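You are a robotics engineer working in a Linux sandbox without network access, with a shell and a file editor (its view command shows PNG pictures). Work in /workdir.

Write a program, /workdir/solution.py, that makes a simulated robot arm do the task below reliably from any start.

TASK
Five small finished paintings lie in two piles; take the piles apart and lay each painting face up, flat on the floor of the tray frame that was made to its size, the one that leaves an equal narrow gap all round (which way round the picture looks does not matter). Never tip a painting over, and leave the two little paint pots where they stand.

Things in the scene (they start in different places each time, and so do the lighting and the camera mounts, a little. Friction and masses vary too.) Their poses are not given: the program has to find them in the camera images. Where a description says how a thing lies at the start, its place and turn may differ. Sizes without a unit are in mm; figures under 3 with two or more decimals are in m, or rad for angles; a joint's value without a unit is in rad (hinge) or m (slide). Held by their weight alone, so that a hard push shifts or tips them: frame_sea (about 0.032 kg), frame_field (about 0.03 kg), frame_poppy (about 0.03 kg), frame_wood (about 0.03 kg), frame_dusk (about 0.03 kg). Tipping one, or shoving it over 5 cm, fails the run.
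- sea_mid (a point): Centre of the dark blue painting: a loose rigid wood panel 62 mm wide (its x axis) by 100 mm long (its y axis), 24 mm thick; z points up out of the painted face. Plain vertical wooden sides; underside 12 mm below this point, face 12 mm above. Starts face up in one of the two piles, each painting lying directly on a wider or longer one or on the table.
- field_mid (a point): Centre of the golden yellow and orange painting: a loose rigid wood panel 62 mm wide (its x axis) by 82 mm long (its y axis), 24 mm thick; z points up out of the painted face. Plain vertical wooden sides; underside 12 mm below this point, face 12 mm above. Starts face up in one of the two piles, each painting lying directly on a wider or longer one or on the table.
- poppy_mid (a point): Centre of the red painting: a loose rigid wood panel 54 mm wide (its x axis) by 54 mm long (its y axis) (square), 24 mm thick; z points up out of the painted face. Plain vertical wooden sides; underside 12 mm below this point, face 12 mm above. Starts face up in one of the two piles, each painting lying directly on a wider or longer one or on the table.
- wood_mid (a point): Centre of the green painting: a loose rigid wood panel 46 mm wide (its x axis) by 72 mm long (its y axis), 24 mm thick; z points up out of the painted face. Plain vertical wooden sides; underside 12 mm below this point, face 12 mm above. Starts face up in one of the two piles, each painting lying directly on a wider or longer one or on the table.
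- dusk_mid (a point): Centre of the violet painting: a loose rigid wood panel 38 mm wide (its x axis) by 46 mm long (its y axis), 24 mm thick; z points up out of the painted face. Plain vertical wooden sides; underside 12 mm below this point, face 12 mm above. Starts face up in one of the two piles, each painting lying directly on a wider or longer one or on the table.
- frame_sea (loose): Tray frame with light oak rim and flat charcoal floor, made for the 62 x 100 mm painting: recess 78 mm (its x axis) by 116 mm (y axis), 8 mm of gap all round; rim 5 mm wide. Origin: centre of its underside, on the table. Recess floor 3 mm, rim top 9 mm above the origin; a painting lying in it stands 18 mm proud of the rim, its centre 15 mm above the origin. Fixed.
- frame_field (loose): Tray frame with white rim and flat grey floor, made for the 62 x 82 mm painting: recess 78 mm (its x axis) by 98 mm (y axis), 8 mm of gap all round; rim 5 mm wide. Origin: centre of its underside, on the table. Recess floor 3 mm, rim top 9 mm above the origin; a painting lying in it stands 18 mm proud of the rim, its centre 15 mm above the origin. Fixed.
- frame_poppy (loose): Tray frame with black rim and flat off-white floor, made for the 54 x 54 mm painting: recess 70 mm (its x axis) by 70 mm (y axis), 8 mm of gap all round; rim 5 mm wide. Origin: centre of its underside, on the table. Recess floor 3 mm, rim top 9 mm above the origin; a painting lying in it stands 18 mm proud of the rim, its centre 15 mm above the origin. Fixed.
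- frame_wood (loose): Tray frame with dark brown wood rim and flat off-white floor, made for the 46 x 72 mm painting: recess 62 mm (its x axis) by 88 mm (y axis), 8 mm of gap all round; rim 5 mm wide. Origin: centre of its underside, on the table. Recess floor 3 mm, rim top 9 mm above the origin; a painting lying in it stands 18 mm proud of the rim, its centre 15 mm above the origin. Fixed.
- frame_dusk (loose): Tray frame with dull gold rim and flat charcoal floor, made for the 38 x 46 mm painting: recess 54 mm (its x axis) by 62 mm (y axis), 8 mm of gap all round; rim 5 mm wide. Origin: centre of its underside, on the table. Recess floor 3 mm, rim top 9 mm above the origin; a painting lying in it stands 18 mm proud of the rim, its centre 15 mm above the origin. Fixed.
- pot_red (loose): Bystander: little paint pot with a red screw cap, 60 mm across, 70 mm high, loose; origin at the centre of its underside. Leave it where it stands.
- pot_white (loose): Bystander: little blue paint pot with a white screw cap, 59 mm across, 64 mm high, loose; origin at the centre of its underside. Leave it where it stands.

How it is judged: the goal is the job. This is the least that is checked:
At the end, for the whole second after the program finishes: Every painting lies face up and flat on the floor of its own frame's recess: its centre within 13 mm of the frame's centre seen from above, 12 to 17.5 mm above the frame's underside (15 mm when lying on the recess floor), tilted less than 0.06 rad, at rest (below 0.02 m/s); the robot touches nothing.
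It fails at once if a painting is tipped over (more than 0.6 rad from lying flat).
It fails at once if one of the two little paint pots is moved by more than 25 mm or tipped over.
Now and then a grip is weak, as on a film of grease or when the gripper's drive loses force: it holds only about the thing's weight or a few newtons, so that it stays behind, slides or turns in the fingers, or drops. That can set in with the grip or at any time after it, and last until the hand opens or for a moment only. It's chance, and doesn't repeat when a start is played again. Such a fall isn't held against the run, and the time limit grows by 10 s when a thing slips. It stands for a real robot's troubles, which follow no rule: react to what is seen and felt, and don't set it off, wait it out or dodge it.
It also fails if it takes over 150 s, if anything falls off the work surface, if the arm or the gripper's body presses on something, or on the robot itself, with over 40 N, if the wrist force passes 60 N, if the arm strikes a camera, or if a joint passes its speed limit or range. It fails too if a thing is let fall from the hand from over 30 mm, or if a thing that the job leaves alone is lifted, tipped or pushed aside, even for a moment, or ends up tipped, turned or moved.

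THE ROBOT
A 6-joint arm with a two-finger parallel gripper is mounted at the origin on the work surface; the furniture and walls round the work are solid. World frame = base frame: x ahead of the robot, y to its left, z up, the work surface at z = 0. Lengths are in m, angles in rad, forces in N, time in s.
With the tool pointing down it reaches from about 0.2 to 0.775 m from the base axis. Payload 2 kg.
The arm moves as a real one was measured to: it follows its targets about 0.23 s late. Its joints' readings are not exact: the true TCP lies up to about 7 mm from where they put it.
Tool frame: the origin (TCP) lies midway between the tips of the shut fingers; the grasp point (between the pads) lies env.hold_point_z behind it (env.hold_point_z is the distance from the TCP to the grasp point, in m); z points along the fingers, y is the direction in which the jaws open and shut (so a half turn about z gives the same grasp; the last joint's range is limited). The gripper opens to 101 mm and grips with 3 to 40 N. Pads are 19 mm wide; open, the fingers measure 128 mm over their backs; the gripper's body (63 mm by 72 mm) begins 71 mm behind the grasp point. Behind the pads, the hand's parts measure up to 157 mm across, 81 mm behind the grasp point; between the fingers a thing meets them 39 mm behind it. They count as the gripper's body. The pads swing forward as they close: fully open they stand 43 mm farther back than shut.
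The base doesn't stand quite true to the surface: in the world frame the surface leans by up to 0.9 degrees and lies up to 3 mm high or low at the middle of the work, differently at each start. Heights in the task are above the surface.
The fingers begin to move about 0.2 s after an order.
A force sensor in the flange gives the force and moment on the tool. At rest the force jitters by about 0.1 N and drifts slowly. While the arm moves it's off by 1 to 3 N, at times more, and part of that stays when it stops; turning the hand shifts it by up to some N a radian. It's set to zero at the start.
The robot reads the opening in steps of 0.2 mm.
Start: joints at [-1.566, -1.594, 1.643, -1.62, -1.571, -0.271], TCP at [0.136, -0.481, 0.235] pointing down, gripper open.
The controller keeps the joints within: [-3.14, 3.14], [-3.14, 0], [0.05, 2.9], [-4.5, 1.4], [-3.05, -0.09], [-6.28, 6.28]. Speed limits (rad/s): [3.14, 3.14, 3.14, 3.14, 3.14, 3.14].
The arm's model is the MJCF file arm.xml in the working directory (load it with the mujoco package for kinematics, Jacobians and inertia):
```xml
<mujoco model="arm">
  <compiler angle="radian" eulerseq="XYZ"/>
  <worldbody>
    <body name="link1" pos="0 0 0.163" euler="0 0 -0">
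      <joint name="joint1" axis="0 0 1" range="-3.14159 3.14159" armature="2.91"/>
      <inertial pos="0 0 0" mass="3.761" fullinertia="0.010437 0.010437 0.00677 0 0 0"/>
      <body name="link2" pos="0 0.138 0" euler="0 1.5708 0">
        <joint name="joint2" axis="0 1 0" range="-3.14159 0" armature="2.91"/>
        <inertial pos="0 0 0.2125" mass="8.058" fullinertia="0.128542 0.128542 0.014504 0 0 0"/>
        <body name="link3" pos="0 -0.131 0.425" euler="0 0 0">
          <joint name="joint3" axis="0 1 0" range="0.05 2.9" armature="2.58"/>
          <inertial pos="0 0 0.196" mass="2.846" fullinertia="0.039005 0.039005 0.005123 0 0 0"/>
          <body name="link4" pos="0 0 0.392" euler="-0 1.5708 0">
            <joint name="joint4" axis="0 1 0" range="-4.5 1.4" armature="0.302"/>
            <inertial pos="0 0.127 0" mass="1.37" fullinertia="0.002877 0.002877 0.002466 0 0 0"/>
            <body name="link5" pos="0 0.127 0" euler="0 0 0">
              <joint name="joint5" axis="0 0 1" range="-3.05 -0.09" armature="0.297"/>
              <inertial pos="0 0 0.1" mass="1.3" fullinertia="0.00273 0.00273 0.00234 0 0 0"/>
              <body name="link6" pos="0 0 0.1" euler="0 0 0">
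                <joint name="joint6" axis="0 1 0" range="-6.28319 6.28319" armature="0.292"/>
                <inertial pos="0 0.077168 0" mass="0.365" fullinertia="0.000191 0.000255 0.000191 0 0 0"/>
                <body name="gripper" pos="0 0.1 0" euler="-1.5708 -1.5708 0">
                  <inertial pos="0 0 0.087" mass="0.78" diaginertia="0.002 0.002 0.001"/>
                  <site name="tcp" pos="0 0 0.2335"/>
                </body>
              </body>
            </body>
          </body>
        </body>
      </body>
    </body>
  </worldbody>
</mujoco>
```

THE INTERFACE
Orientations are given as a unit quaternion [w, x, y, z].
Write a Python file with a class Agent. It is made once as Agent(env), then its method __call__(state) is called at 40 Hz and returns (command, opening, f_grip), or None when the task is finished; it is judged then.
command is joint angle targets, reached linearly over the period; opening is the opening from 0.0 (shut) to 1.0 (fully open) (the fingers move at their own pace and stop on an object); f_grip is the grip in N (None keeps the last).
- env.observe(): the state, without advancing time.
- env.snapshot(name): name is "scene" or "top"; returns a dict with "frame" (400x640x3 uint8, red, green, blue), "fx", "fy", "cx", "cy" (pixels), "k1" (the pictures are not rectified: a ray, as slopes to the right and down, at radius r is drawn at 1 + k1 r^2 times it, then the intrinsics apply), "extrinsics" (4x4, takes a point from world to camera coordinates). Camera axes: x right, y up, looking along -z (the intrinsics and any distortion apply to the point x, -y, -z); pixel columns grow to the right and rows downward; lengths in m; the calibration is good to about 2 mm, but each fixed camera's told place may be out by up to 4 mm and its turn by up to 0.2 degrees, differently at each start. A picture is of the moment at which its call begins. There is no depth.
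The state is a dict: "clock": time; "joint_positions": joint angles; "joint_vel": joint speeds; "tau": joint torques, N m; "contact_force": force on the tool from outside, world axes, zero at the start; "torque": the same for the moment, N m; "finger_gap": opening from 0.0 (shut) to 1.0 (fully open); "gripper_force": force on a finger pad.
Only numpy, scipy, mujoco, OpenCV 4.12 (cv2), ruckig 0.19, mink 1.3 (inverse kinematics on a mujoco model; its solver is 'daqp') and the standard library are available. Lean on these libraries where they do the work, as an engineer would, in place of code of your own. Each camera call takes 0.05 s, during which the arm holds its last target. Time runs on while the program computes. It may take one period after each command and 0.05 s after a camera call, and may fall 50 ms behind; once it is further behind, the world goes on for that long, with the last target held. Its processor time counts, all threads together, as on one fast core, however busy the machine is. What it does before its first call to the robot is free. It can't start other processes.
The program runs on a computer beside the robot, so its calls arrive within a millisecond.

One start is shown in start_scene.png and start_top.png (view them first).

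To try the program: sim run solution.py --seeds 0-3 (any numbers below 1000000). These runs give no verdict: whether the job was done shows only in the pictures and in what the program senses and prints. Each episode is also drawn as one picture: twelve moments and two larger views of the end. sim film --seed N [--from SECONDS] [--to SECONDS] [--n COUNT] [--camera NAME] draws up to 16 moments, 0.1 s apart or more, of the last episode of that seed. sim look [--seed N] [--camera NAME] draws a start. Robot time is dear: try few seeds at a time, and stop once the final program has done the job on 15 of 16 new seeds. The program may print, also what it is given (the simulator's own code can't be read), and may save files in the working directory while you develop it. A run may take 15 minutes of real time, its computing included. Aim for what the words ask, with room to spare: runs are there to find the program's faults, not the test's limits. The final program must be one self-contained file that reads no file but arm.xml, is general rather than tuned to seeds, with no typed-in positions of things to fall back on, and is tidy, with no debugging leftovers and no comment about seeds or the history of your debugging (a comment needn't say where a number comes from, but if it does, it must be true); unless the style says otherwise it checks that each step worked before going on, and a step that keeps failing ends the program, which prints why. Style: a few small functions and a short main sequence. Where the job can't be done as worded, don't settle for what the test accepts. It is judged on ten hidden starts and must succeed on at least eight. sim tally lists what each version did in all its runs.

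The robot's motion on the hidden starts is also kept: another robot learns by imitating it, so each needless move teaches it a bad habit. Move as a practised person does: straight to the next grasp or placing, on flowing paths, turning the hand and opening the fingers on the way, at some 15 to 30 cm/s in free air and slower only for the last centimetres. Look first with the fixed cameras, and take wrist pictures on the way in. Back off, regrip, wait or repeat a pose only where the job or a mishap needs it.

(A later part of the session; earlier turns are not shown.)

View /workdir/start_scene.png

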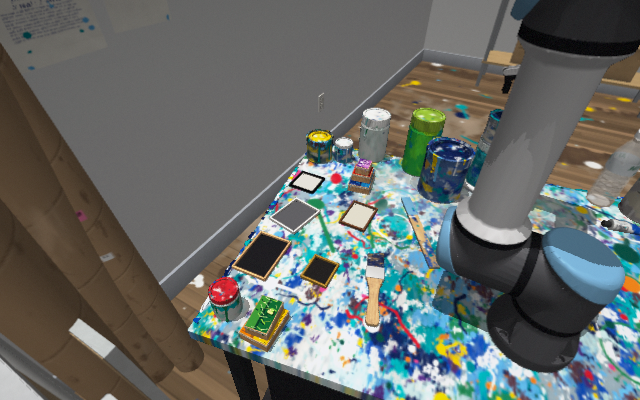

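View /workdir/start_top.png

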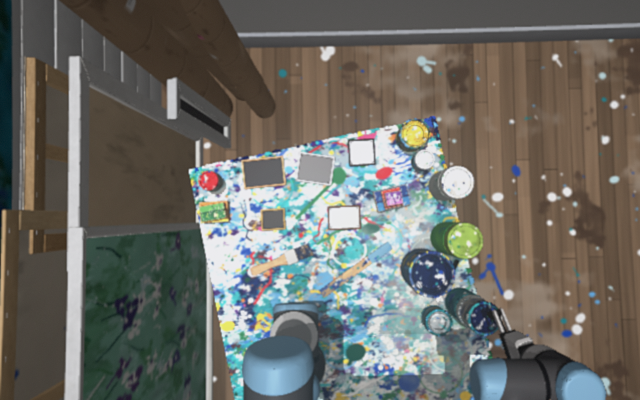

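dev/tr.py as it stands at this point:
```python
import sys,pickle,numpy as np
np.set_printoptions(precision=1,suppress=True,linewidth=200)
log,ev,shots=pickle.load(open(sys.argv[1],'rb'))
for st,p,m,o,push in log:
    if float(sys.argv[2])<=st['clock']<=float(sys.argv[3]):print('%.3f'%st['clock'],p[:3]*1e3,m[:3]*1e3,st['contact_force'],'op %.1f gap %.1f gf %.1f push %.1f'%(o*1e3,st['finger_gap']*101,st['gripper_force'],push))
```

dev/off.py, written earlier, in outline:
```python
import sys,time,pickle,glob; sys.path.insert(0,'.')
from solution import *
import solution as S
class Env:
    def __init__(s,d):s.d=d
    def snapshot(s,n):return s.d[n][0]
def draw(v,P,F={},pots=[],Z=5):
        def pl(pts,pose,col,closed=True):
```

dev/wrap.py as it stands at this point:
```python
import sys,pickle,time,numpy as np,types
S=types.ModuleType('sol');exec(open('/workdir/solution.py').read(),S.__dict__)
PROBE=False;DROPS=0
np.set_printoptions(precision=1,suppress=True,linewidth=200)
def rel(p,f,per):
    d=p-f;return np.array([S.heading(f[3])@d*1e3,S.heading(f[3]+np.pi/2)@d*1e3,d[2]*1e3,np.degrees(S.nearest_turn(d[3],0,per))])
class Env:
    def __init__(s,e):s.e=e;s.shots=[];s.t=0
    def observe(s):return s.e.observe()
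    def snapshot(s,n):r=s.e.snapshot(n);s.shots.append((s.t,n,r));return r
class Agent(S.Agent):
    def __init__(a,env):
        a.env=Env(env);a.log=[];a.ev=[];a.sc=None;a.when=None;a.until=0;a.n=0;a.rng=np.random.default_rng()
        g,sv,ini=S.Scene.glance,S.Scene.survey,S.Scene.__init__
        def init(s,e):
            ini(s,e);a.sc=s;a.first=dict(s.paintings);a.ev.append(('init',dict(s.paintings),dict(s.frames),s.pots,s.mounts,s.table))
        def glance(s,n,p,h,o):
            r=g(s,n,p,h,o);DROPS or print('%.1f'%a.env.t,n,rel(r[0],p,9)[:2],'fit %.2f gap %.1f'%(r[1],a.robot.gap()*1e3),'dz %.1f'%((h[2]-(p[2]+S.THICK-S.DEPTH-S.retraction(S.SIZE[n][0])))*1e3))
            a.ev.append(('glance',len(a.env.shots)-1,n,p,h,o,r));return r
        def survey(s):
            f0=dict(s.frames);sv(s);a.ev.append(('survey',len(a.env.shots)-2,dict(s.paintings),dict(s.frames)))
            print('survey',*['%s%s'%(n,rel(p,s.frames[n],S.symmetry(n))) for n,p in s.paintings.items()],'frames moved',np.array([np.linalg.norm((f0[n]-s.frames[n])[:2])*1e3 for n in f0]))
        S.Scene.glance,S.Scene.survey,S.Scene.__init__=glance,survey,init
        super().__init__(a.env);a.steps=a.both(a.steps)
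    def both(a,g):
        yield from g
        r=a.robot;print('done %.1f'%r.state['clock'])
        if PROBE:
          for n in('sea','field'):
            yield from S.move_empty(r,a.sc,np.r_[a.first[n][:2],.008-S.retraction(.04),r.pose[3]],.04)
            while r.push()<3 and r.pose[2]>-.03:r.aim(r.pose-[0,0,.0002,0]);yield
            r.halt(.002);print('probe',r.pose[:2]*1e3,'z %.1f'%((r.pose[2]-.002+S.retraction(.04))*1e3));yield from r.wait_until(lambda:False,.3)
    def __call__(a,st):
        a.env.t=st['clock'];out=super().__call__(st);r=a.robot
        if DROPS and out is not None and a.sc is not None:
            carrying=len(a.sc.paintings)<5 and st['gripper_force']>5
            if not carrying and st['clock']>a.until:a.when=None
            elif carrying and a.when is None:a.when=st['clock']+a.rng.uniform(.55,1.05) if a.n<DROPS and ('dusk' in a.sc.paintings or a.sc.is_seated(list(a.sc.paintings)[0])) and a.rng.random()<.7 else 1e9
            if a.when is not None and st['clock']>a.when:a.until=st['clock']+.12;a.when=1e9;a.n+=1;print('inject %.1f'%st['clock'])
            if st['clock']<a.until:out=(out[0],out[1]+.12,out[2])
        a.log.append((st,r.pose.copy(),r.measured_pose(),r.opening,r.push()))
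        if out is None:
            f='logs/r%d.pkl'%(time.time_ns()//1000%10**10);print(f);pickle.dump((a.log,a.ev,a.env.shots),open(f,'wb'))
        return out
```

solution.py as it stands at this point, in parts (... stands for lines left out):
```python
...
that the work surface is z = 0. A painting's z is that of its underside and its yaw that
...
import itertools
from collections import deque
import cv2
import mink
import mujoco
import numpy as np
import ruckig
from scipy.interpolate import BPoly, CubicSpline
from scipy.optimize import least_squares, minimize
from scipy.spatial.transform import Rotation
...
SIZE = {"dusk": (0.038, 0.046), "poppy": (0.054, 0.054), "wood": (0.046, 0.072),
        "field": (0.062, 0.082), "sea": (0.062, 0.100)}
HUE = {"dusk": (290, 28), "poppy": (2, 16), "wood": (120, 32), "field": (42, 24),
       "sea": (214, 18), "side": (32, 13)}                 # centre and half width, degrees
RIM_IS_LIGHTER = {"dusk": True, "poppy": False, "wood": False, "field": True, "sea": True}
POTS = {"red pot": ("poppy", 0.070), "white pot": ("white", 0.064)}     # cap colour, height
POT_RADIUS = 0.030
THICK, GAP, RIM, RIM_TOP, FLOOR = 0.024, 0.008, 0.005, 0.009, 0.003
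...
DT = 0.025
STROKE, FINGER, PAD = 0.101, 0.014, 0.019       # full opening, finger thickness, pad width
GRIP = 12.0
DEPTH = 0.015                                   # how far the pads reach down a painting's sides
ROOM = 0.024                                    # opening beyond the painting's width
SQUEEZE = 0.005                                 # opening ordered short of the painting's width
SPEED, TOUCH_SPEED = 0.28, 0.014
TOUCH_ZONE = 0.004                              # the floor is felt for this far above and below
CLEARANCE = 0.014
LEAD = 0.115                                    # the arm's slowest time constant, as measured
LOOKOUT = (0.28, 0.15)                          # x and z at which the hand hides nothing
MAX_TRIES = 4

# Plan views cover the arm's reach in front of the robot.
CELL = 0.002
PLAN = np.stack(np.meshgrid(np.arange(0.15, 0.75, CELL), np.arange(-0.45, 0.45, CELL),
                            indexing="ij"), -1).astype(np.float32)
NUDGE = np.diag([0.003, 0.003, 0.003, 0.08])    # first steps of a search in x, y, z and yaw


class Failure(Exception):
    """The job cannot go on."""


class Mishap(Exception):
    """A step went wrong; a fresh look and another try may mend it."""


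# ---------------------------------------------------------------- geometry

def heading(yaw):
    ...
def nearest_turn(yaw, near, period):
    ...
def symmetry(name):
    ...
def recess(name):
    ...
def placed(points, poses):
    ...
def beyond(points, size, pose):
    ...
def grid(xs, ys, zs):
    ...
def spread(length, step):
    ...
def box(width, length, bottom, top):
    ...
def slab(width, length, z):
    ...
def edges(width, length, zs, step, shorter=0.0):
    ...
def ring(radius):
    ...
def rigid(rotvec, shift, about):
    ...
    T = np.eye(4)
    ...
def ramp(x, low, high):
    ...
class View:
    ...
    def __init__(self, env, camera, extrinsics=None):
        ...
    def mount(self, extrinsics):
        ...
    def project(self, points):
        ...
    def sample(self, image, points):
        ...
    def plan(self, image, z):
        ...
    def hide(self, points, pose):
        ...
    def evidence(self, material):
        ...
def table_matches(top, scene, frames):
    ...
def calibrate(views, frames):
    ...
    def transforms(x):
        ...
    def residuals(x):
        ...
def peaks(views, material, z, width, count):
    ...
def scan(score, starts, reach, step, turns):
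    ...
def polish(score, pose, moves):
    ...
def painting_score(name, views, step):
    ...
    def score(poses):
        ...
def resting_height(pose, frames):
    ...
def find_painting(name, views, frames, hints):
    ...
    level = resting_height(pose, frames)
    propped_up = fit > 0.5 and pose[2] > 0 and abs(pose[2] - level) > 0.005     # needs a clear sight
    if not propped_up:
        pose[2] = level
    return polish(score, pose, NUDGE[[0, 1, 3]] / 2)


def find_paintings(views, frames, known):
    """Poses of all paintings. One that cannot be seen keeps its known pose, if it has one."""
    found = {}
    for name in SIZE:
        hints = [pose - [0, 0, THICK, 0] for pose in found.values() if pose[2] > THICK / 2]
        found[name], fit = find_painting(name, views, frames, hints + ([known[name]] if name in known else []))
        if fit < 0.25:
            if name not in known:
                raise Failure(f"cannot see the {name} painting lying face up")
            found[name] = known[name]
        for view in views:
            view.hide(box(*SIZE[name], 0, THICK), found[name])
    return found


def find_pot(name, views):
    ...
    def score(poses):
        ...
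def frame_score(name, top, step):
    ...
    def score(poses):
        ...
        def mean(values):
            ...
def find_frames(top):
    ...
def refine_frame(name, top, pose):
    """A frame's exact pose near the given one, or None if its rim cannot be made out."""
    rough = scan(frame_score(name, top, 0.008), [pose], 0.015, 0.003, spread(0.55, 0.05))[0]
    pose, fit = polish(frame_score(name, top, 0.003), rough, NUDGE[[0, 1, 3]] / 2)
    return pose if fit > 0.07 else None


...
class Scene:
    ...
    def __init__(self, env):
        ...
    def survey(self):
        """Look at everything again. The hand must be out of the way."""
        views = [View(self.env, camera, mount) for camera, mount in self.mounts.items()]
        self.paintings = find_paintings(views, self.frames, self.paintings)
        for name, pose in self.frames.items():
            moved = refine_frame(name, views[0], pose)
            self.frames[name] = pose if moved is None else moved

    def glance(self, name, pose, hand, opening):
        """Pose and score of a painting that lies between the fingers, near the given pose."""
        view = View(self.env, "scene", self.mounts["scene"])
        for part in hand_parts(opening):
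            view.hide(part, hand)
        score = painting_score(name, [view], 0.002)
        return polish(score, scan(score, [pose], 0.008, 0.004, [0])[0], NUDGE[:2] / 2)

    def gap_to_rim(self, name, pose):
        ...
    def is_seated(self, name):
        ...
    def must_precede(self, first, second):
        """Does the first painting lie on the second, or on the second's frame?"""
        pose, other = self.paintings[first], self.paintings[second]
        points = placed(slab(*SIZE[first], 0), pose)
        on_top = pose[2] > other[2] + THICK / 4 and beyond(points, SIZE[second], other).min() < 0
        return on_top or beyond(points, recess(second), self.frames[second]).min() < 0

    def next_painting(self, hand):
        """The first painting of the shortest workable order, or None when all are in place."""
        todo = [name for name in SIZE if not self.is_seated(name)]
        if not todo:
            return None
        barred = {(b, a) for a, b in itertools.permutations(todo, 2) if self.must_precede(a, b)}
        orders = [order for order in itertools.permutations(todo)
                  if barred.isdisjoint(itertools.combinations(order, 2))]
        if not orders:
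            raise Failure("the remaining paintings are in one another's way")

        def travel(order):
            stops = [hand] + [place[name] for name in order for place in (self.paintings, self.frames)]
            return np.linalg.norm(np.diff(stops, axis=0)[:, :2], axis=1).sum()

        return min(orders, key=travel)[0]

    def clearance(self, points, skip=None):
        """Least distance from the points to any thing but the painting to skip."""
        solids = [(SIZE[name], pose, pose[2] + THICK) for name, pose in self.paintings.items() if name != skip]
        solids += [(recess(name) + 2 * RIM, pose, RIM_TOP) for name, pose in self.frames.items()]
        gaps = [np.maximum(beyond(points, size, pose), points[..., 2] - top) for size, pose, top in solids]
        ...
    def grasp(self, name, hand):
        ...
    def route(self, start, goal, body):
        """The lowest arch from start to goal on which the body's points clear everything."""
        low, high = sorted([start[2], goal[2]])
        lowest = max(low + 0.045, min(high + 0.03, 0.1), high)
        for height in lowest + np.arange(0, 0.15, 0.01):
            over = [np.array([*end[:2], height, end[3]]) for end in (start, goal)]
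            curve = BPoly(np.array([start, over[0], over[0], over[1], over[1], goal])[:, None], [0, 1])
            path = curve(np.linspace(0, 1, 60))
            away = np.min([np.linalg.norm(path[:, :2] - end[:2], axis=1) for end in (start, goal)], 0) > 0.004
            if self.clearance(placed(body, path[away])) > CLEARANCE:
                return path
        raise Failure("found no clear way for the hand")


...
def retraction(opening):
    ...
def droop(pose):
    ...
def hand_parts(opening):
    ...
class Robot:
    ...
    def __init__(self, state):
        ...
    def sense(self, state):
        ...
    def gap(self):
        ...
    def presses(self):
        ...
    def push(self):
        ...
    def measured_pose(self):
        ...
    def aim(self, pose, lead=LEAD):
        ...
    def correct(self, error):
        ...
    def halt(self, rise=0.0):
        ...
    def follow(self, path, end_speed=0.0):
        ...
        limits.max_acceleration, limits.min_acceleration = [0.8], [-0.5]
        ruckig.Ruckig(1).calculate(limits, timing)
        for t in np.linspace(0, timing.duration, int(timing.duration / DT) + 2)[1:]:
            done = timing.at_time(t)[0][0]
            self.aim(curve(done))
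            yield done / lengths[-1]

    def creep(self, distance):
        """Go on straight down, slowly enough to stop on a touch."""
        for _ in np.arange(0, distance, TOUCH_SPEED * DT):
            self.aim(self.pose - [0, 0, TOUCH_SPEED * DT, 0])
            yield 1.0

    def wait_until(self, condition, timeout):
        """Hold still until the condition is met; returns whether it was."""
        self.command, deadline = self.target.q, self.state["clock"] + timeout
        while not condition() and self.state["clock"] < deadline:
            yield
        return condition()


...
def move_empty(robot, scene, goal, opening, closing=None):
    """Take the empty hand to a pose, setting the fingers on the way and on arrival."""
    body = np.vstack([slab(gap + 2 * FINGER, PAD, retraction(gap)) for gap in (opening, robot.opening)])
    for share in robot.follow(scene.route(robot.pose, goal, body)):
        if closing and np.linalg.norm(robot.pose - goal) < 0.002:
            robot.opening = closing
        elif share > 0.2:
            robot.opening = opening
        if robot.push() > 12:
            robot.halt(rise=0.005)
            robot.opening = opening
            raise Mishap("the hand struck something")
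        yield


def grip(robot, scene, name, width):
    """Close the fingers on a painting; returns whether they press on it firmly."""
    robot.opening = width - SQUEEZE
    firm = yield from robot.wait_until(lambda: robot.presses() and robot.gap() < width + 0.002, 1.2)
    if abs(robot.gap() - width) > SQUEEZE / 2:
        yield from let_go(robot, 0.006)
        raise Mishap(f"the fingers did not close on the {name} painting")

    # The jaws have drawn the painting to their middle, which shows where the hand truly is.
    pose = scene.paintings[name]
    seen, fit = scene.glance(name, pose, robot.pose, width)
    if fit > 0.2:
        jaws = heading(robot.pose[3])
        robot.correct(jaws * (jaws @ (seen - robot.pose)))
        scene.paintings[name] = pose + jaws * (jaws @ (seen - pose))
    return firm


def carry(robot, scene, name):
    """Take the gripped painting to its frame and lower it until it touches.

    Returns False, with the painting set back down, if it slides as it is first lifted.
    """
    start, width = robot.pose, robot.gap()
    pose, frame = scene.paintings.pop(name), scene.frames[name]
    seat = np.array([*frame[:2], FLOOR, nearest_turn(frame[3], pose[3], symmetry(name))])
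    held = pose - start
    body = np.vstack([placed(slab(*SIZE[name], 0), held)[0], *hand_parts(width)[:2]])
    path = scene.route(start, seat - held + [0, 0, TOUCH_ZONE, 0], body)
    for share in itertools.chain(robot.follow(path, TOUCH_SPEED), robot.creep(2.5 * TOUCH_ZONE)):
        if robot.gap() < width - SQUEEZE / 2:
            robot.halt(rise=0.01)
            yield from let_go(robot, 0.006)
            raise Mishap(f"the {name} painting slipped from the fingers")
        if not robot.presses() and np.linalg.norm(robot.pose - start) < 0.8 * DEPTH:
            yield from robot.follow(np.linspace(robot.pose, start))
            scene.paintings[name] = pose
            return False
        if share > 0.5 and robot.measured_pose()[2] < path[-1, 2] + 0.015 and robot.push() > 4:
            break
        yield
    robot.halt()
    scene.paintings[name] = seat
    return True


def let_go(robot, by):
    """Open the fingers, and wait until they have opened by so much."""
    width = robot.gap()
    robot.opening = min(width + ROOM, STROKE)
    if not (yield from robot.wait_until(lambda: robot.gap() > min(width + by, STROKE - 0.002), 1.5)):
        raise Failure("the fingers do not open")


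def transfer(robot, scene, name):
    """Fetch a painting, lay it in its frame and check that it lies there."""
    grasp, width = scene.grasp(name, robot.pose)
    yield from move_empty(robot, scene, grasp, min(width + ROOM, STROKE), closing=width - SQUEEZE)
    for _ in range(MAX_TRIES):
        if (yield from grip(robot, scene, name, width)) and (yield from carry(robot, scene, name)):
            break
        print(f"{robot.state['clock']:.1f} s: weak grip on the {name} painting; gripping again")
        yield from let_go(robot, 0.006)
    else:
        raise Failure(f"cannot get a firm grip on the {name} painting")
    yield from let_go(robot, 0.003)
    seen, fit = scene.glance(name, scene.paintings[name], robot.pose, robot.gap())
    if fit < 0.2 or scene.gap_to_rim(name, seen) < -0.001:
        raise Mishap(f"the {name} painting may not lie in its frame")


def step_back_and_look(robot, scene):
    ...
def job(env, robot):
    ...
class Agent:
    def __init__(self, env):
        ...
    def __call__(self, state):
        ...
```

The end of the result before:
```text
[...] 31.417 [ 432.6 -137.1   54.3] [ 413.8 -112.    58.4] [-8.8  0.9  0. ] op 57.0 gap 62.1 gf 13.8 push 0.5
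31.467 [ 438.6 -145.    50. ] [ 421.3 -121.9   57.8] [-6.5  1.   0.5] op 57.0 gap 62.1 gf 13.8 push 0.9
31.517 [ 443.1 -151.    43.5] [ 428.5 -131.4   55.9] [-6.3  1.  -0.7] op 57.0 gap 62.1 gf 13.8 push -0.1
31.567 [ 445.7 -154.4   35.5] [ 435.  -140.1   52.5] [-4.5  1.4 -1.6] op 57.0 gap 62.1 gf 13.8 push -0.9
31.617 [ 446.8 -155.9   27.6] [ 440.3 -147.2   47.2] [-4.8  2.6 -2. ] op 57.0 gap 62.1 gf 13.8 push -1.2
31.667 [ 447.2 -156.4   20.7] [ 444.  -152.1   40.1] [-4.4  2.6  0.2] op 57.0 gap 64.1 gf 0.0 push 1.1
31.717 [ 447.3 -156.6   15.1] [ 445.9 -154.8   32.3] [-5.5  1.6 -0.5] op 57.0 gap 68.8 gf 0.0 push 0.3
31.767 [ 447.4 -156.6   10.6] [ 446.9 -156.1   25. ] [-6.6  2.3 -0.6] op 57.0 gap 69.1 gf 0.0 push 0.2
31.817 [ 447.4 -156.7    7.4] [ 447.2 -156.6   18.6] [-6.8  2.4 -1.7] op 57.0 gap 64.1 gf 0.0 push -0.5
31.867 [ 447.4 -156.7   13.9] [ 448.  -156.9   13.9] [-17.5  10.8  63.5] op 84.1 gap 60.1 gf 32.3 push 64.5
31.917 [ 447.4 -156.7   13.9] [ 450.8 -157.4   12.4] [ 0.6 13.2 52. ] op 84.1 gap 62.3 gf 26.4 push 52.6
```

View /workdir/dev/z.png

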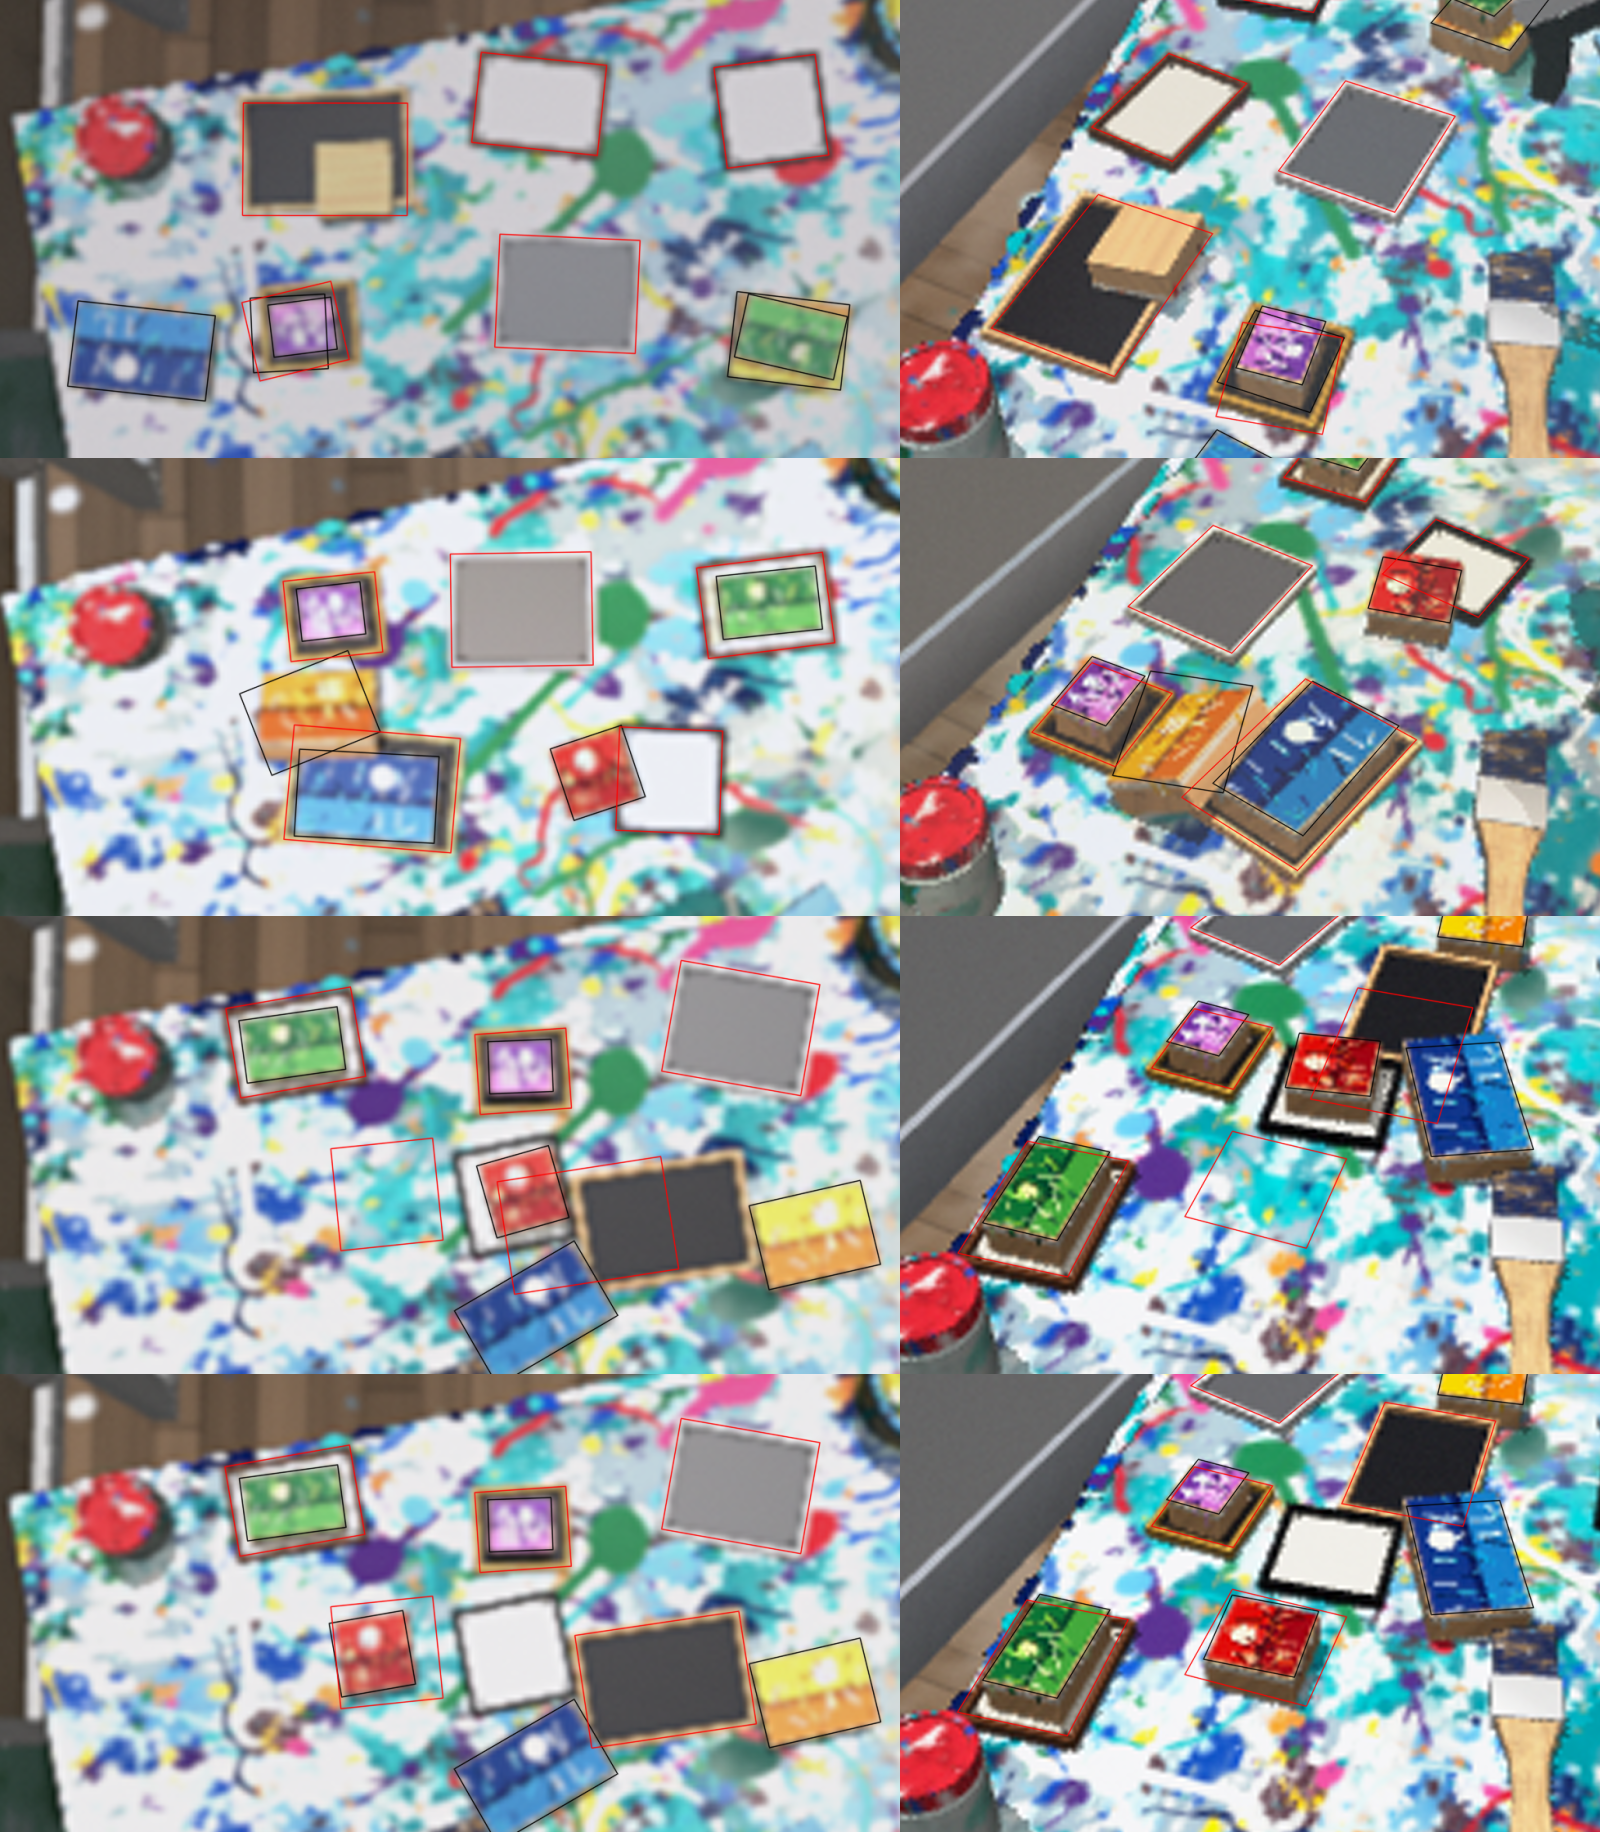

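```bash
cd /workdir; sim film --seed 9 --from 16.3 --to 17.9 --n 12; python dev/tr.py logs/r2850228535.pkl 16.3 17.7 | awk 'NR%3==1'; python dev/tr.py logs/r2871186448.pkl 16.9 18.3 | awk 'NR%2==1'; ls -t pics | head -1
```

```text
picture: /workdir/pics/part_0_9.png
16.317 [445.6 147.1  42.6] [445.9 179.   31.4] [-0.4  0.8 -0.5] op 57.0 gap 61.8 gf 13.8 push 2.3
16.392 [445.5 126.4  45.3] [445.9 161.7  38.9] [ 1.3  1.6 -1. ] op 57.0 gap 61.8 gf 13.8 push 0.7
16.467 [445.3 105.6  47. ] [445.8 141.6  43.3] [ 0.7  1.1 -1.5] op 57.0 gap 61.8 gf 13.8 push -0.6
16.542 [445.2  84.7  48.1] [445.6 120.8  45.9] [ 0.5 -0.6 -2.7] op 57.0 gap 61.8 gf 13.8 push -1.7
16.617 [445.1  63.8  48.7] [445.5  99.9  47.5] [-0.2  1.2 -0.7] op 57.0 gap 66.8 gf 0.0 push 0.4
16.692 [444.9  42.9  48.9] [445.3  78.9  48.4] [-0.   0.8 -1. ] op 57.0 gap 69.1 gf 0.0 push 0.2
16.767 [444.8  22.   48.7] [445.1  58.   48.8] [-0.5  3.4 -3. ] op 57.0 gap 61.0 gf 9.1 push -2.0
16.842 [444.6   1.1  48.1] [445.   37.1  48.9] [-0.3 -0.  -0.1] op 57.0 gap 60.4 gf 13.9 push 0.7
16.917 [444.5 -19.8  47.1] [444.9  16.2  48.6] [-1.1 -0.2 -2.8] op 57.0 gap 60.4 gf 13.9 push -2.1
16.992 [444.4 -40.5  45.3] [444.7  -4.7  47.9] [-1.  -1.4 -1.6] op 57.0 gap 60.4 gf 14.2 push -0.5
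17.067 [444.2 -60.2  42.6] [444.6 -25.6  46.6] [-1.1 -0.2 -1. ] op 57.0 gap 60.4 gf 15.0 push 0.3
17.142 [444.1 -77.   38.6] [444.5 -46.   44.6] [-0.  -0.5 -0.1] op 57.0 gap 60.4 gf 15.9 push 1.2
17.217 [444.  -90.1  32.5] [444.4 -64.8  41.6] [-1.3 -0.3  1.8] op 57.0 gap 60.4 gf 16.7 push 2.9
17.292 [444.  -97.6  47. ] [444.4 -80.7  37. ] [ 0.7 -2.7 -0.7] op 81.5 gap 57.5 gf 0.0 push -0.7
17.367 [444.  -97.6  47. ] [443.9 -92.   30.8] [ 0.1 -3.1 -4.2] op 81.5 gap 57.0 gf 0.0 push -4.2
17.442 [444.  -97.6  47. ] [443.5 -96.1  33.2] [-0.6 -1.1 -0.2] op 81.5 gap 57.0 gf 0.0 push 0.2
17.517 [444.  -97.6  47. ] [444.  -97.4  38.4] [-0.2 -1.2 -0.7] op 81.5 gap 59.0 gf 0.0 push -0.0
17.592 [444.  -97.6  47.1] [444.1 -97.7  42.2] [-0.5 -0.8 -0.2] op 81.5 gap 68.3 gf 0.0 push 0.3
17.667 [444.  -97.6  48.6] [444.1 -97.7  44.4] [-0.6 -0.7  0.1] op 81.5 gap 77.8 gf 0.0 push 0.3
16.917 [425.  217.8  55.1] [425.  217.8  52.5] [ 0.2  1.2 -0.2] op 33.0 gap 37.7 gf 11.6 push -0.6
16.967 [425.  217.8  56.6] [424.9 217.8  52.9] [ 0.3  1.4 -0.7] op 33.0 gap 38.1 gf 3.0 push -1.1
17.017 [425.  217.8  56. ] [424.9 217.8  54. ] [0.2 0.2 0.6] op 33.0 gap 38.1 gf 1.9 push 0.1
17.067 [425.  217.8  54.9] [425.  217.8  55. ] [0.3 1.3 0.7] op 33.0 gap 38.1 gf 1.8 push 0.2
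17.117 [425.  217.8  53.6] [425.1 217.8  55.3] [0.3 1.5 0.3] op 33.0 gap 38.1 gf 1.7 push -0.1
17.167 [425.  217.8  52.7] [425.1 217.8  54.8] [0.2 1.2 0.8] op 33.0 gap 38.1 gf 1.7 push 0.5
17.217 [425.  217.8  52.4] [425.1 217.8  53.9] [0.3 1.1 0.5] op 33.0 gap 38.1 gf 1.7 push 0.0
17.267 [425.  217.8  52.4] [425.  217.8  53. ] [0.3 0.8 0.1] op 62.1 gap 38.1 gf 1.7 push -0.3
17.317 [425.  217.8  52.4] [425.  217.8  52.5] [ 0.5  0.8 -0.3] op 62.1 gap 38.1 gf 1.7 push -0.8
17.367 [425.  217.8  52.4] [425.  217.8  52.3] [ 0.5  0.7 -0.2] op 62.1 gap 38.1 gf 1.7 push -0.5
17.417 [425.  217.8  52.4] [425.  217.8  52.3] [0.4 0.6 0. ] op 62.1 gap 38.1 gf 1.7 push -0.1
17.467 [425.  217.8  52.4] [425.  217.8  52.3] [ 0.3  0.6 -0.3] op 62.1 gap 38.1 gf 1.7 push -0.3
17.517 [425.  217.8  52.4] [425.  217.8  52.3] [ 0.1  0.6 -0.1] op 62.1 gap 43.0 gf 0.0 push 0.0
17.567 [425.  217.8  52.4] [425.  217.8  52.3] [0.3 0.5 0. ] op 33.0 gap 49.4 gf 0.0 push 0.2
17.617 [425.  217.8  52.4] [425.  217.8  52.3] [ 0.2  0.6 -0. ] op 33.0 gap 55.8 gf 0.0 push 0.0
17.667 [425.  217.8  52.4] [425.  217.8  52.4] [ 0.2  0.9 -0.1] op 33.0 gap 61.5 gf 0.0 push -0.1
17.717 [425.  217.8  52.4] [425.  217.8  52.4] [ 0.3  0.7 -0.4] op 33.0 gap 62.0 gf 0.0 push -0.3
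17.767 [425.  217.8  52.4] [425.  217.8  52.4] [ 0.3  0.9 -0.6] op 33.0 gap 59.9 gf 0.0 push -0.5
17.817 [425.  217.8  52.4] [425.  217.8  52.4] [ 0.3  0.9 -0.6] op 33.0 gap 53.9 gf 0.0 push -0.5
17.867 [425.  217.8  52.4] [425.  217.8  52.4] [-0.1  0.8 -0.7] op 33.0 gap 47.5 gf 0.0 push -0.3
17.917 [425.  217.8  52.4] [425.  217.8  52.4] [ 0.3  0.3 -0.6] op 33.0 gap 41.2 gf 0.0 push -0.1
17.967 [425.  217.8  52.4] [425.1 217.8  52.5] [-0.4  0.7  1.7] op 33.0 gap 37.7 gf 12.6 push 2.2
18.067 [425.  217.8  52.7] [425.1 217.8  52.5] [0.1 0.7 1.3] op 33.0 gap 37.7 gf 12.5 push 1.9
18.117 [425.  217.8  54. ] [425.1 217.8  52.5] [0.3 0.6 0.5] op 33.0 gap 37.7 gf 12.4 push 0.5
18.167 [425.  217.8  56.7] [424.9 217.8  52.6] [ 0.1  0.8 -0.4] op 33.0 gap 37.7 gf 12.3 push -0.4
18.217 [425.4 217.4  61.3] [424.8 217.8  53.4] [ 0.8  0.3 -1.1] op 33.0 gap 37.7 gf 12.3 push -1.2
18.267 [427.3 215.5  67.3] [424.8 217.7  55.3] [ 0.6  0.4 -1.8] op 33.0 gap 37.7 gf 12.3 push -1.9
part_0_9.png
```

View /workdir/pics/part_0_9.png

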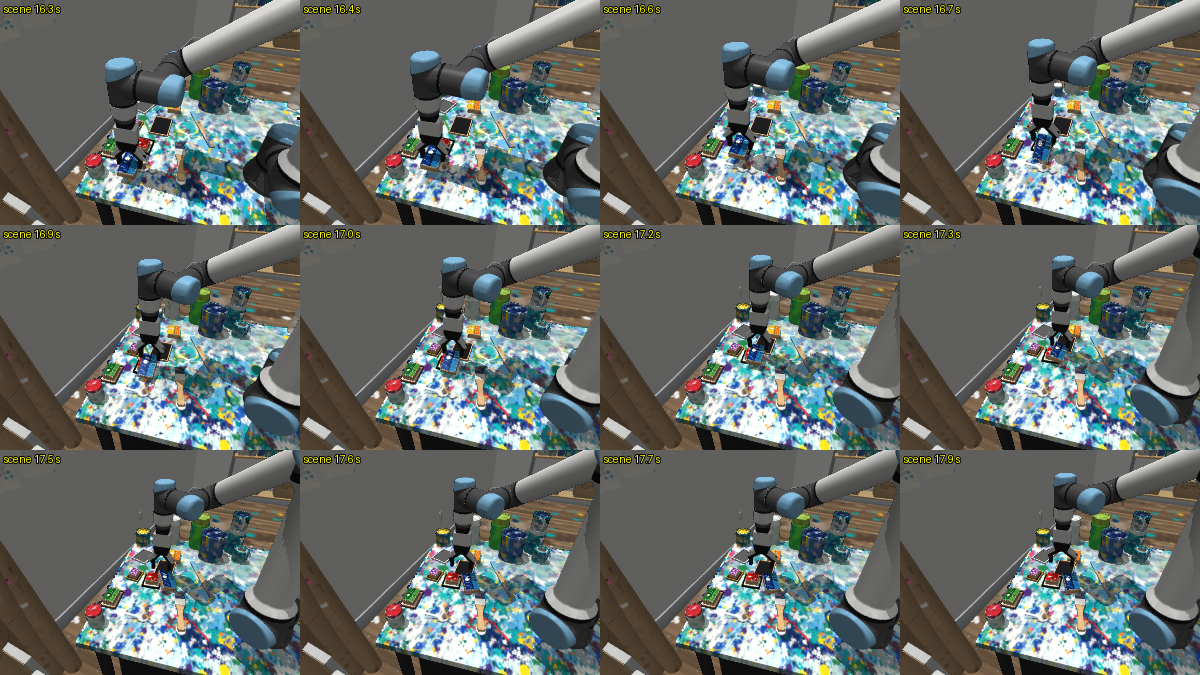

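```bash
cd /workdir; python - <<'E'
s=open('solution.py').read()
def R(a,b):
    global s
    assert s.count(a)==1,a
    s=s.replace(a,b)
def B(a,b,new):
    global s
    i=s.index(a);j=s.index(b,i);s=s[:i]+new+s[j:]
B("def grip(robot","def let_go",'''def grip(robot, scene, name, width):
    """Close the fingers on a painting; returns whether they press on it firmly."""
    robot.opening = width - SQUEEZE
    yield from robot.wait_until(lambda: robot.presses() and robot.gap() < width + 0.002, 1.0)
    if not -SQUEEZE / 2 < robot.gap() - width < 0.01:           # one that lies askew feels wider
        yield from let_go(robot, 0.006)
        raise Mishap(f"the fingers did not close on the {name} painting")

    # The jaws have drawn the painting to their middle, which shows where the hand truly is.
    pose, jaws = scene.paintings[name], heading(robot.pose[3])
    seen = scene.glance(name, pose, robot.pose, width)
    if seen is not None and robot.gap() < width + 0.002:
        robot.correct(jaws * (jaws @ (seen - robot.pose)))
    scene.paintings[name] = pose + jaws * (jaws @ (robot.pose - pose))
    return robot.presses()


def convey(robot, name, width, path, floor, wary):
    """Follow a path with a painting, then creep down until it touches, at about hand height floor.

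    If wary, stops as soon as the painting is felt to slide. Returns whether it arrived.
    """
    steps = robot.follow(path, TOUCH_SPEED) if len(path) > 1 else ()
    for share in itertools.chain(steps, robot.creep(floor - 1.5 * TOUCH_ZONE)):
        if robot.gap() < width - SQUEEZE / 2:
            robot.halt(rise=0.01)
            yield from let_go(robot, 0.006)
            raise Mishap(f"the {name} painting slipped from the fingers")
        if wary and not robot.presses():
            robot.halt()
            return False
        if share > 0.5 and robot.measured_pose()[2] < path[-1, 2] + 0.015 and robot.push() > 4:
            break
        yield
    robot.halt()
    return True


def carry(robot, scene, name, width):
    """Lay the gripped painting in its frame; returns False if it had to be set back down."""
    start, pose, frame = robot.pose, scene.paintings.pop(name), scene.frames[name]
    seat = np.array([*frame[:2], FLOOR, nearest_turn(frame[3], pose[3], symmetry(name))])
    goal = start + seat - pose
    body = np.vstack([placed(slab(*SIZE[name], 0), pose - start)[0], *hand_parts(width)[:2]])
    path = scene.route(start, goal + TOUCH_ZONE * UP, body)
    square = robot.gap() < width + 0.002                        # else it must settle in the fingers
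    if not (yield from convey(robot, name, width, path, goal[2], wary=square)):
        if np.linalg.norm(robot.pose - start) < 0.8 * DEPTH:
            yield from robot.follow(np.linspace(robot.pose, start))
            scene.paintings[name] = pose
            return False
        print(f"{robot.state['clock']:.1f} s: the {name} painting slides in the fingers; going on with care")
        path = robot.pose[None]
        if np.linalg.norm((robot.pose - goal)[:2]) > 0.002:
            yield from robot.wait_until(lambda: robot.gap() < width - SQUEEZE / 2, 0.15)
            path = scene.route(robot.pose, goal + DANGLE * UP, body - DANGLE * UP[:3])
        yield from convey(robot, name, width, path, goal[2], wary=False)
    scene.paintings[name] = seat
    return True


''')
R("(yield from carry(robot, scene, name)):","(yield from carry(robot, scene, name, width)):")
R('''    seen, fit = scene.glance(name, scene.paintings[name], robot.pose, robot.gap())
    if fit < 0.2 or''','''    seen = scene.glance(name, scene.paintings[name], robot.pose, robot.gap())
    if seen is None or''')
R('''"""Pose and score of a painting that lies between the fingers, near the given pose."""''','''"""Pose of a painting that lies between the fingers, near the given one; None if unseen."""''')
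R('''        return polish(score, scan(score, [pose], 0.008, 0.004, [0])[0], NUDGE[:2] / 2)
''','''        seen, fit = polish(score, scan(score, [pose], 0.008, 0.004, [0])[0], NUDGE[:2] / 2)
        return seen if fit > 0.2 else None
''')
B("    def creep(","    def wait_until",'''    def creep(self, height):
        """Go on straight down to a height, slowly enough to stop on a touch."""
        while self.pose[2] > height:
            self.aim(self.pose - TOUCH_SPEED * DT * UP)
            yield 1.0

''')
R("CLEARANCE = 0.014\n","CLEARANCE = 0.014\nDANGLE = 0.022                                  # how much lower a painting may hang once it has slid\n")
R("\n\n\nclass Failure","\nUP = np.array([0, 0, 1, 0])\n\n\nclass Failure")
R("        if robot.push() > 12:","        if share > 0.2 and robot.push() > 12:")
B("        low, high = sorted","            curve = BPoly",'''        high = max(start[2], goal[2])
        for extra in np.arange(0, 0.15, 0.005):
            # A hand that is well above the things stays up there; otherwise it lifts at both ends.
            over = [end + UP * (extra + (high - end[2] if high > 0.12 else 0.038)) for end in (start, goal)]
''')
R('''        def travel(order):
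            stops = [hand] + [place[name] for name in order for place in (self.paintings, self.frames)]
            return np.linalg.norm(np.diff(stops, axis=0)[:, :2], axis=1).sum()

        return min(orders, key=travel)[0]
''','''        risky = {(b, a) for a, b in itertools.permutations(todo, 2) if self.passes_over(a, b)}

        def cost(order):
            stops = [hand] + [place[name] for name in order for place in (self.paintings, self.frames)]
            travel = np.linalg.norm(np.diff(stops, axis=0)[:, :2], axis=1).sum()
            return travel + 0.3 * len(risky.intersection(itertools.combinations(order, 2)))

        return min(orders, key=cost)[0]
''')
R('''    def next_painting(self, hand):
        """The first painting of the shortest workable order, or None when all are in place."""''','''    def passes_over(self, name, other):
        """Is a painting carried over the other's seat, where a fall could tip it over?"""
        way = np.linspace(self.paintings[name], self.frames[name], 20)
        return beyond(way, SIZE[other], self.frames[other]).min() < SIZE[name][0] / 2

    def next_painting(self, hand):
        """The first painting of a short, safe order of work, or None when all are in place."""''')
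R('''def find_paintings(''','''def shows_face(name, views, pose):
    """Has most of what can be seen of the face at this pose the painting's colour?"""
    face = placed(grid(*[spread(side - 0.004, 0.002) for side in SIZE[name]], [THICK]), pose)
    return sum(view.sample(view.evidence(name), face).sum() for view in views) > 0


def find_paintings(''')
R("        if fit < 0.25:\n","        if fit < 0.25 or not shows_face(name, views, found[name]):\n")
B("    rough = scan(frame_score(name, top, 0.008)","\n\n# -----",'''    coarse, fine = frame_score(name, top, 0.008), frame_score(name, top, 0.003)
    for reach in (0.012, 0.051):
        rough = scan(coarse, [pose], reach, 0.003, spread(0.75, 0.05))[0]
        exact, fit = polish(fine, rough, NUDGE[[0, 1, 3]] / 2)
        if fit > 0.08:
            return exact
    return None
''')
R('''            self.frames[name] = pose if moved is None else moved
''','''            if moved is None:
                print(f"cannot make out the frame for the {name} painting; taking it to be where it was")
            else:
                self.frames[name] = moved
''')
open('solution.py','w').write(s)
s=open('dev/wrap.py').read()
R("DROPS or print('%.1f'%a.env.t,n,rel(r[0],p,9)[:2],'fit %.2f gap %.1f'%(r[1],a.robot.gap()*1e3),'dz %.1f'%((h[2]-(p[2]+S.THICK-S.DEPTH-S.retraction(S.SIZE[n][0])))*1e3))",
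"a.txt.append('%s %s%s'%(n[:2] if p[2]!=S.FLOOR else '>',None if r is None else rel(r,p,9)[:2],'' if p[2]!=S.FLOOR else ' dz%.1f;'%((h[2]-(p[2]+S.THICK-S.DEPTH-S.retraction(S.SIZE[n][0])))*1e3)))")
R("a.ev=[];","a.ev=[];a.txt=[];")
R("print('done %.1f'%r.state['clock'])","print(*a.txt)")
R("a.until=st['clock']+.12","a.until=st['clock']+a.rng.choice([.05,.25])")
open('dev/wrap.py','w').write(s)
open('dev/drop.py','w').write(s.replace("DROPS=0","DROPS=2"))
E
cat > dev/resv.py <<'E'
import sys; sys.path.insert(0,'dev')
from off import *
class E1:
    def __init__(s,x):s.x=x;s.i=0
    def snapshot(s,n):s.i+=1;return s.x[s.i-1][2]
for f in sys.argv[1:]:
    log,ev,shots=pickle.load(open(f,'rb'));sc=Scene(E1(shots));print(f)
    for e in ev:
        if e[0]=='survey':
            sc.env=E1(shots[e[1]:]);F=dict(sc.frames)
            if '283118' in f:sc.paintings.pop('poppy',0)
            try:sc.survey()
            except Failure as x:print(x);break
            print([n for n in SIZE if sc.is_seated(n)],np.array([np.linalg.norm((F[n]-sc.frames[n])[:2])*1e3 for n in F]))
E
python dev/resv.py logs/r*.pkl;OMP_NUM_THREADS=1 OPENBLAS_NUM_THREADS=1 python dev/off.py 0 12 | cut -c1-60; mv logs/r*.pkl logs/old; sim run dev/drop.py --seeds 8-11
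```

```text
logs/r2827945603.pkl
['dusk', 'poppy', 'wood', 'field', 'sea'] [0.9 0.7 0.7 1.1 0.4]
logs/r2831180437.pkl
cannot see the poppy painting lying face up
logs/r2850228535.pkl
cannot make out the frame for the poppy painting; taking it to be where it was
cannot make out the frame for the sea painting; taking it to be where it was
['dusk', 'wood'] [1.6 0.  2.9 0.1 0. ]
cannot make out the frame for the poppy painting; taking it to be where it was
cannot make out the frame for the sea painting; taking it to be where it was
['dusk', 'wood'] [0.1 0.  0.2 0.  0. ]
logs/r2871186448.pkl
['wood'] [0.1 1.  1.  0.1 0.1]
['dusk', 'wood', 'sea'] [1.  0.7 0.  0.  1.5]
['dusk', 'wood'] [1.  0.  0.3 0.  0.8]
['dusk', 'wood', 'sea'] [1.2 0.3 0.1 0.  1. ]
['dusk', 'wood'] [0.  0.8 0.  0.  0.1]
['dusk', 'wood'] [0.  0.5 0.1 0.  0.3]
0.97 [66.2 81.7 44.7 49.9 45.3] [48. 24. 24.  0.  0.] [ 549.
0.98 [71.1 41.7 73.3 45.2 44.5] [48. 24. 24.  0.  0.] [ 548.
0.90 [72.  76.8 46.9 43.2 50. ] [48. 24. 24.  0.  0.] [ 545.
0.93 [69.8 37.3 79.2 39.5 45.8] [48. 24. 24.  0.  0.] [ 537.
0.95 [68.1 70.8 47.7 42.7 47.6] [48. 24. 24.  0.  0.] [ 540.
1.00 [68.3 43.6 79.1 45.3 46.7] [48. 24. 24.  0.  0.] [ 553.
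0.94 [66.2 74.5 47.4 42.1 47.7] [48. 24. 24.  0.  0.] [ 558.
0.90 [70.  39.4 80.3 41.2 46.7] [48. 24. 24.  0.  0.] [ 551.
0.93 [64.9 73.8 43.5 45.  47. ] [48. 24. 24.  0.  0.] [ 555.
0.99 [67.5 43.9 78.  48.  43.1] [48. 24. 24.  0.  0.] [ 545.
0.96 [75.5 74.7 47.7 45.1 48.5] [48. 24. 24.  0.  0.] [ 547.
0.89 [76.1 80.3 46.5 46.9 46.4] [48. 24. 24.  0.  0.] [ 532.
seed 8: ran (37.68 s, 2.36 s of it while the program computed)
  peaks (forces smoothed over 0.04 s; joint_speed as a share of its limit): {'wrist_N': 18.42, 'joint_speed': 0.32}
  printed:
    4.4 s: the wood painting slides in the fingers; going on with care
    inject 4.8
    5.7 s: the wood painting slipped from the fingers; looking again
    survey dusk[-117.7  143.9   48.     9.2] poppy[-31.  372.8  24.   11.5] wood[-26.4 -23.    9.   -5.6] field[-133.6  270.4    0.    -4.3] sea[  63.5 -339.5    0.    19.7] frames moved [0.1 0.2 0.2 0.  0.1]
    inject 15.1
    15.3 s: the poppy painting slides in the fingers; going on with care
    15.9 s: the poppy painting slipped from the fingers; looking again
    survey dusk[1.4 0.3 3.  0.1] poppy[-22.9 240.7   3.    4.1] wood[-26.5 -23.    9.3  -5.7] field[-133.7  270.6    0.    -4.6] sea[  63.4 -339.     0.    19.9] frames moved [0.9 0.  0.1 0.  0. ]
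    survey dusk[ 1.6 -0.   3.   0.3] poppy[ 2.8 -1.4  3.  -1.4] wood[-0.  -0.5  3.  -1.4] field[ 2.4 -3.1  3.   1.3] sea[-1.1  1.4  3.  -1.4] frames moved [0.3 0.8 1.1 2.  0.9]
    all five paintings lie in their frames
    wo [3.1 1.1] du [-0.4  0.4] > [1.5 0.7] dz-0.6; po [-1.4  0.1] fi [0.2 0.4] > [1.1 0.4] dz-0.6; > [-1.   0.3] dz0.0; > [1.3 0.4] dz-0.2; wo [3.2 2.8] > [0.2 3.2] dz0.2; se [-0.9 -1.1] > [-0.5  0.8] dz0.4;
    logs/r3065353153.pkl
seed 9: ran (32.17 s, 1.99 s of it while the program computed)
  peaks (forces smoothed over 0.04 s; joint_speed as a share of its limit): {'wrist_N': 16.54, 'joint_speed': 0.6}
  printed:
    inject 9.1
    9.3 s: the wood painting slides in the fingers; going on with care
    9.9 s: the wood painting slipped from the fingers; looking again
    survey dusk[3.6 0.4 3.  0.8] poppy[ -0.1 150.6  24.   -1.2] wood[ -94.6 -131.3    5.3  -10.6] field[-141.5  -73.8    0.    26.1] sea[ 49.7 290.    0.    2.1] frames moved [1.3 0.  0.  0.1 0.1]
    inject 15.2
    15.5 s: the poppy painting slides in the fingers; going on with care
    survey dusk[ 2.7  3.1  3.  -1.9] poppy[-0.3  6.5  3.  -0.4] wood[ 5.1 -1.7  3.   1. ] field[ 2.6 -1.2  3.   0.9] sea[ 0.4 -1.8  3.   0.2] frames moved [2.8 1.2 0.9 1.2 0.8]
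    all five paintings lie in their frames
    du [ 1.9 -0.1] > [0.1 3.7] dz-1.1; wo [0.7 0.9] po [-1.6  0.5] > [0.5 5.5] dz13.8; wo [-0.8  4.7] > [ 3.4 -1.6] dz-5.0; se [-0.8  0.1] > [0.6 1.8] dz0.8; fi [0.3 0.8] > [0.5 0.3] dz0.1;
    logs/r3060188529.pkl
seed 10: ran (38.08 s, 2.31 s of it while the program computed)
  peaks (forces smoothed over 0.04 s; joint_speed as a share of its limit): {'wrist_N': 27.28, 'joint_speed': 0.59}
  printed:
    inject 4.7
    4.9 s: the poppy painting slides in the fingers; going on with care
    5.3 s: the poppy painting slipped from the fingers; looking again
    survey dusk[-102.8  217.6   48.   -24.5] poppy[-16.4  -9.    9.3  -1.7] wood[  6.9 141.6  24.   14.1] field[-106.    94.1    0.    10.4] sea[  26.1 -192.     0.    -9.3] frames moved [0.1 1.  0.  0.1 0. ]
    inject 10.6
    10.9 s: the sea painting slides in the fingers; going on with care
    11.5 s: the sea painting slipped from the fingers; looking again
    survey dusk[-102.9  217.6   48.   -24.2] poppy[-16.6  -9.1   9.3  -3.2] wood[  6.8 141.5  24.   14.1] field[-106.    94.     0.    10.7] sea[  4.5 -27.2   3.   -2.9] frames moved [0.  0.  0.1 0.  0.2]
    27.2 s: weak grip on the wood painting; gripping again
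    survey dusk[ 3.7 -1.   3.   0.2] poppy[ 4.  -0.8  3.   0.3] wood[-0.8 -1.5  3.   2.1] field[ 2.2 -1.1  3.   0.2] sea[-3.8 -2.8  3.  -1. ] frames moved [0.8 2.5 0.4 1.4 1.2]
    all five paintings lie in their frames
    po [0.5 0.5] se [0.3 1.5] > [1.1 0.4] dz0.0; > [-1.   1.1] dz-1.5; po [-1.   1.6] > [1.1 0.6] dz0.4; du [-1.  -0.1] > [2.7 0.2] dz0.2; wo [1.4 0.4] wo [0.  0.1] > [-0.9  0.2] dz-0.1; fi [-0.3  3.1] > [ 0.1 -0.6] dz-10.0;
    logs/r3064996688.pkl
seed 11: ran (40.3 s, 2.3 s of it while the program computed)
  peaks (forces smoothed over 0.04 s; joint_speed as a share of its limit): {'wrist_N': 20.21, 'joint_speed': 0.31}
  printed:
    inject 17.0
    17.2 s: the sea painting slides in the fingers; going on with care
    17.6 s: the sea painting slipped from the fingers; looking again
    survey dusk[-0.2  2.7  3.  -2.5] poppy[ 2.8 -0.8  3.   0.2] wood[-1.7 -1.3  3.  -0.9] field[ -69.7 -272.5    0.    -3.9] sea[-80.  203.5   7.4 -13. ] frames moved [1.9 1.9 2.2 0.3 0. ]
    inject 26.3
    26.5 s: the field painting slides in the fingers; going on with care
    26.9 s: the field painting slipped from the fingers; looking again
    survey dusk[ 0.3  2.5  3.  -2.4] poppy[ 2.8 -0.7  3.  -0.1] wood[-1.4 -1.4  3.  -0.2] field[-22.7 -84.4   9.7   1.1] sea[ 6.5 -3.   3.   1.7] frames moved [0.5 0.  0.6 0.7 0.9]
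    survey dusk[ 0.3  2.7  3.  -0.7] poppy[ 2.7 -0.8  3.  -0.1] wood[-1.5 -1.3  3.  -0.5] field[ 1.8  0.5  3.  -0.4] sea[1.5 1.5 3.  0.9] frames moved [0.1 0.  0.1 1.7 1.3]
    all five paintings lie in their frames
    po [-4.  1.] > [-0.2 -0.3] dz0.6; du [-0.1 -0.1] > [-0.1  1.5] dz-0.5; wo [ 0.2 -0.4] > [0.6 2.1] dz-0.5; se [-1.2  0.2] se [-5.   0.5] > [ 6.4 -2.8] dz7.7; fi [5.1 0.9] fi [0.1 0.9] > [0.4 0.5] dz1.2; > [1.2 0.7] dz-0.0; > [0.3 4.1] dz-0.2;
    logs/r3064116852.pkl
seed 8 drawn, picture: /workdir/pics/film_29_8.png
seed 9 drawn, picture: /workdir/pics/film_29_9.png
seed 10 drawn, picture: /workdir/pics/film_29_10.png
seed 11 drawn, picture: /workdir/pics/film_29_11.png
4 run
```

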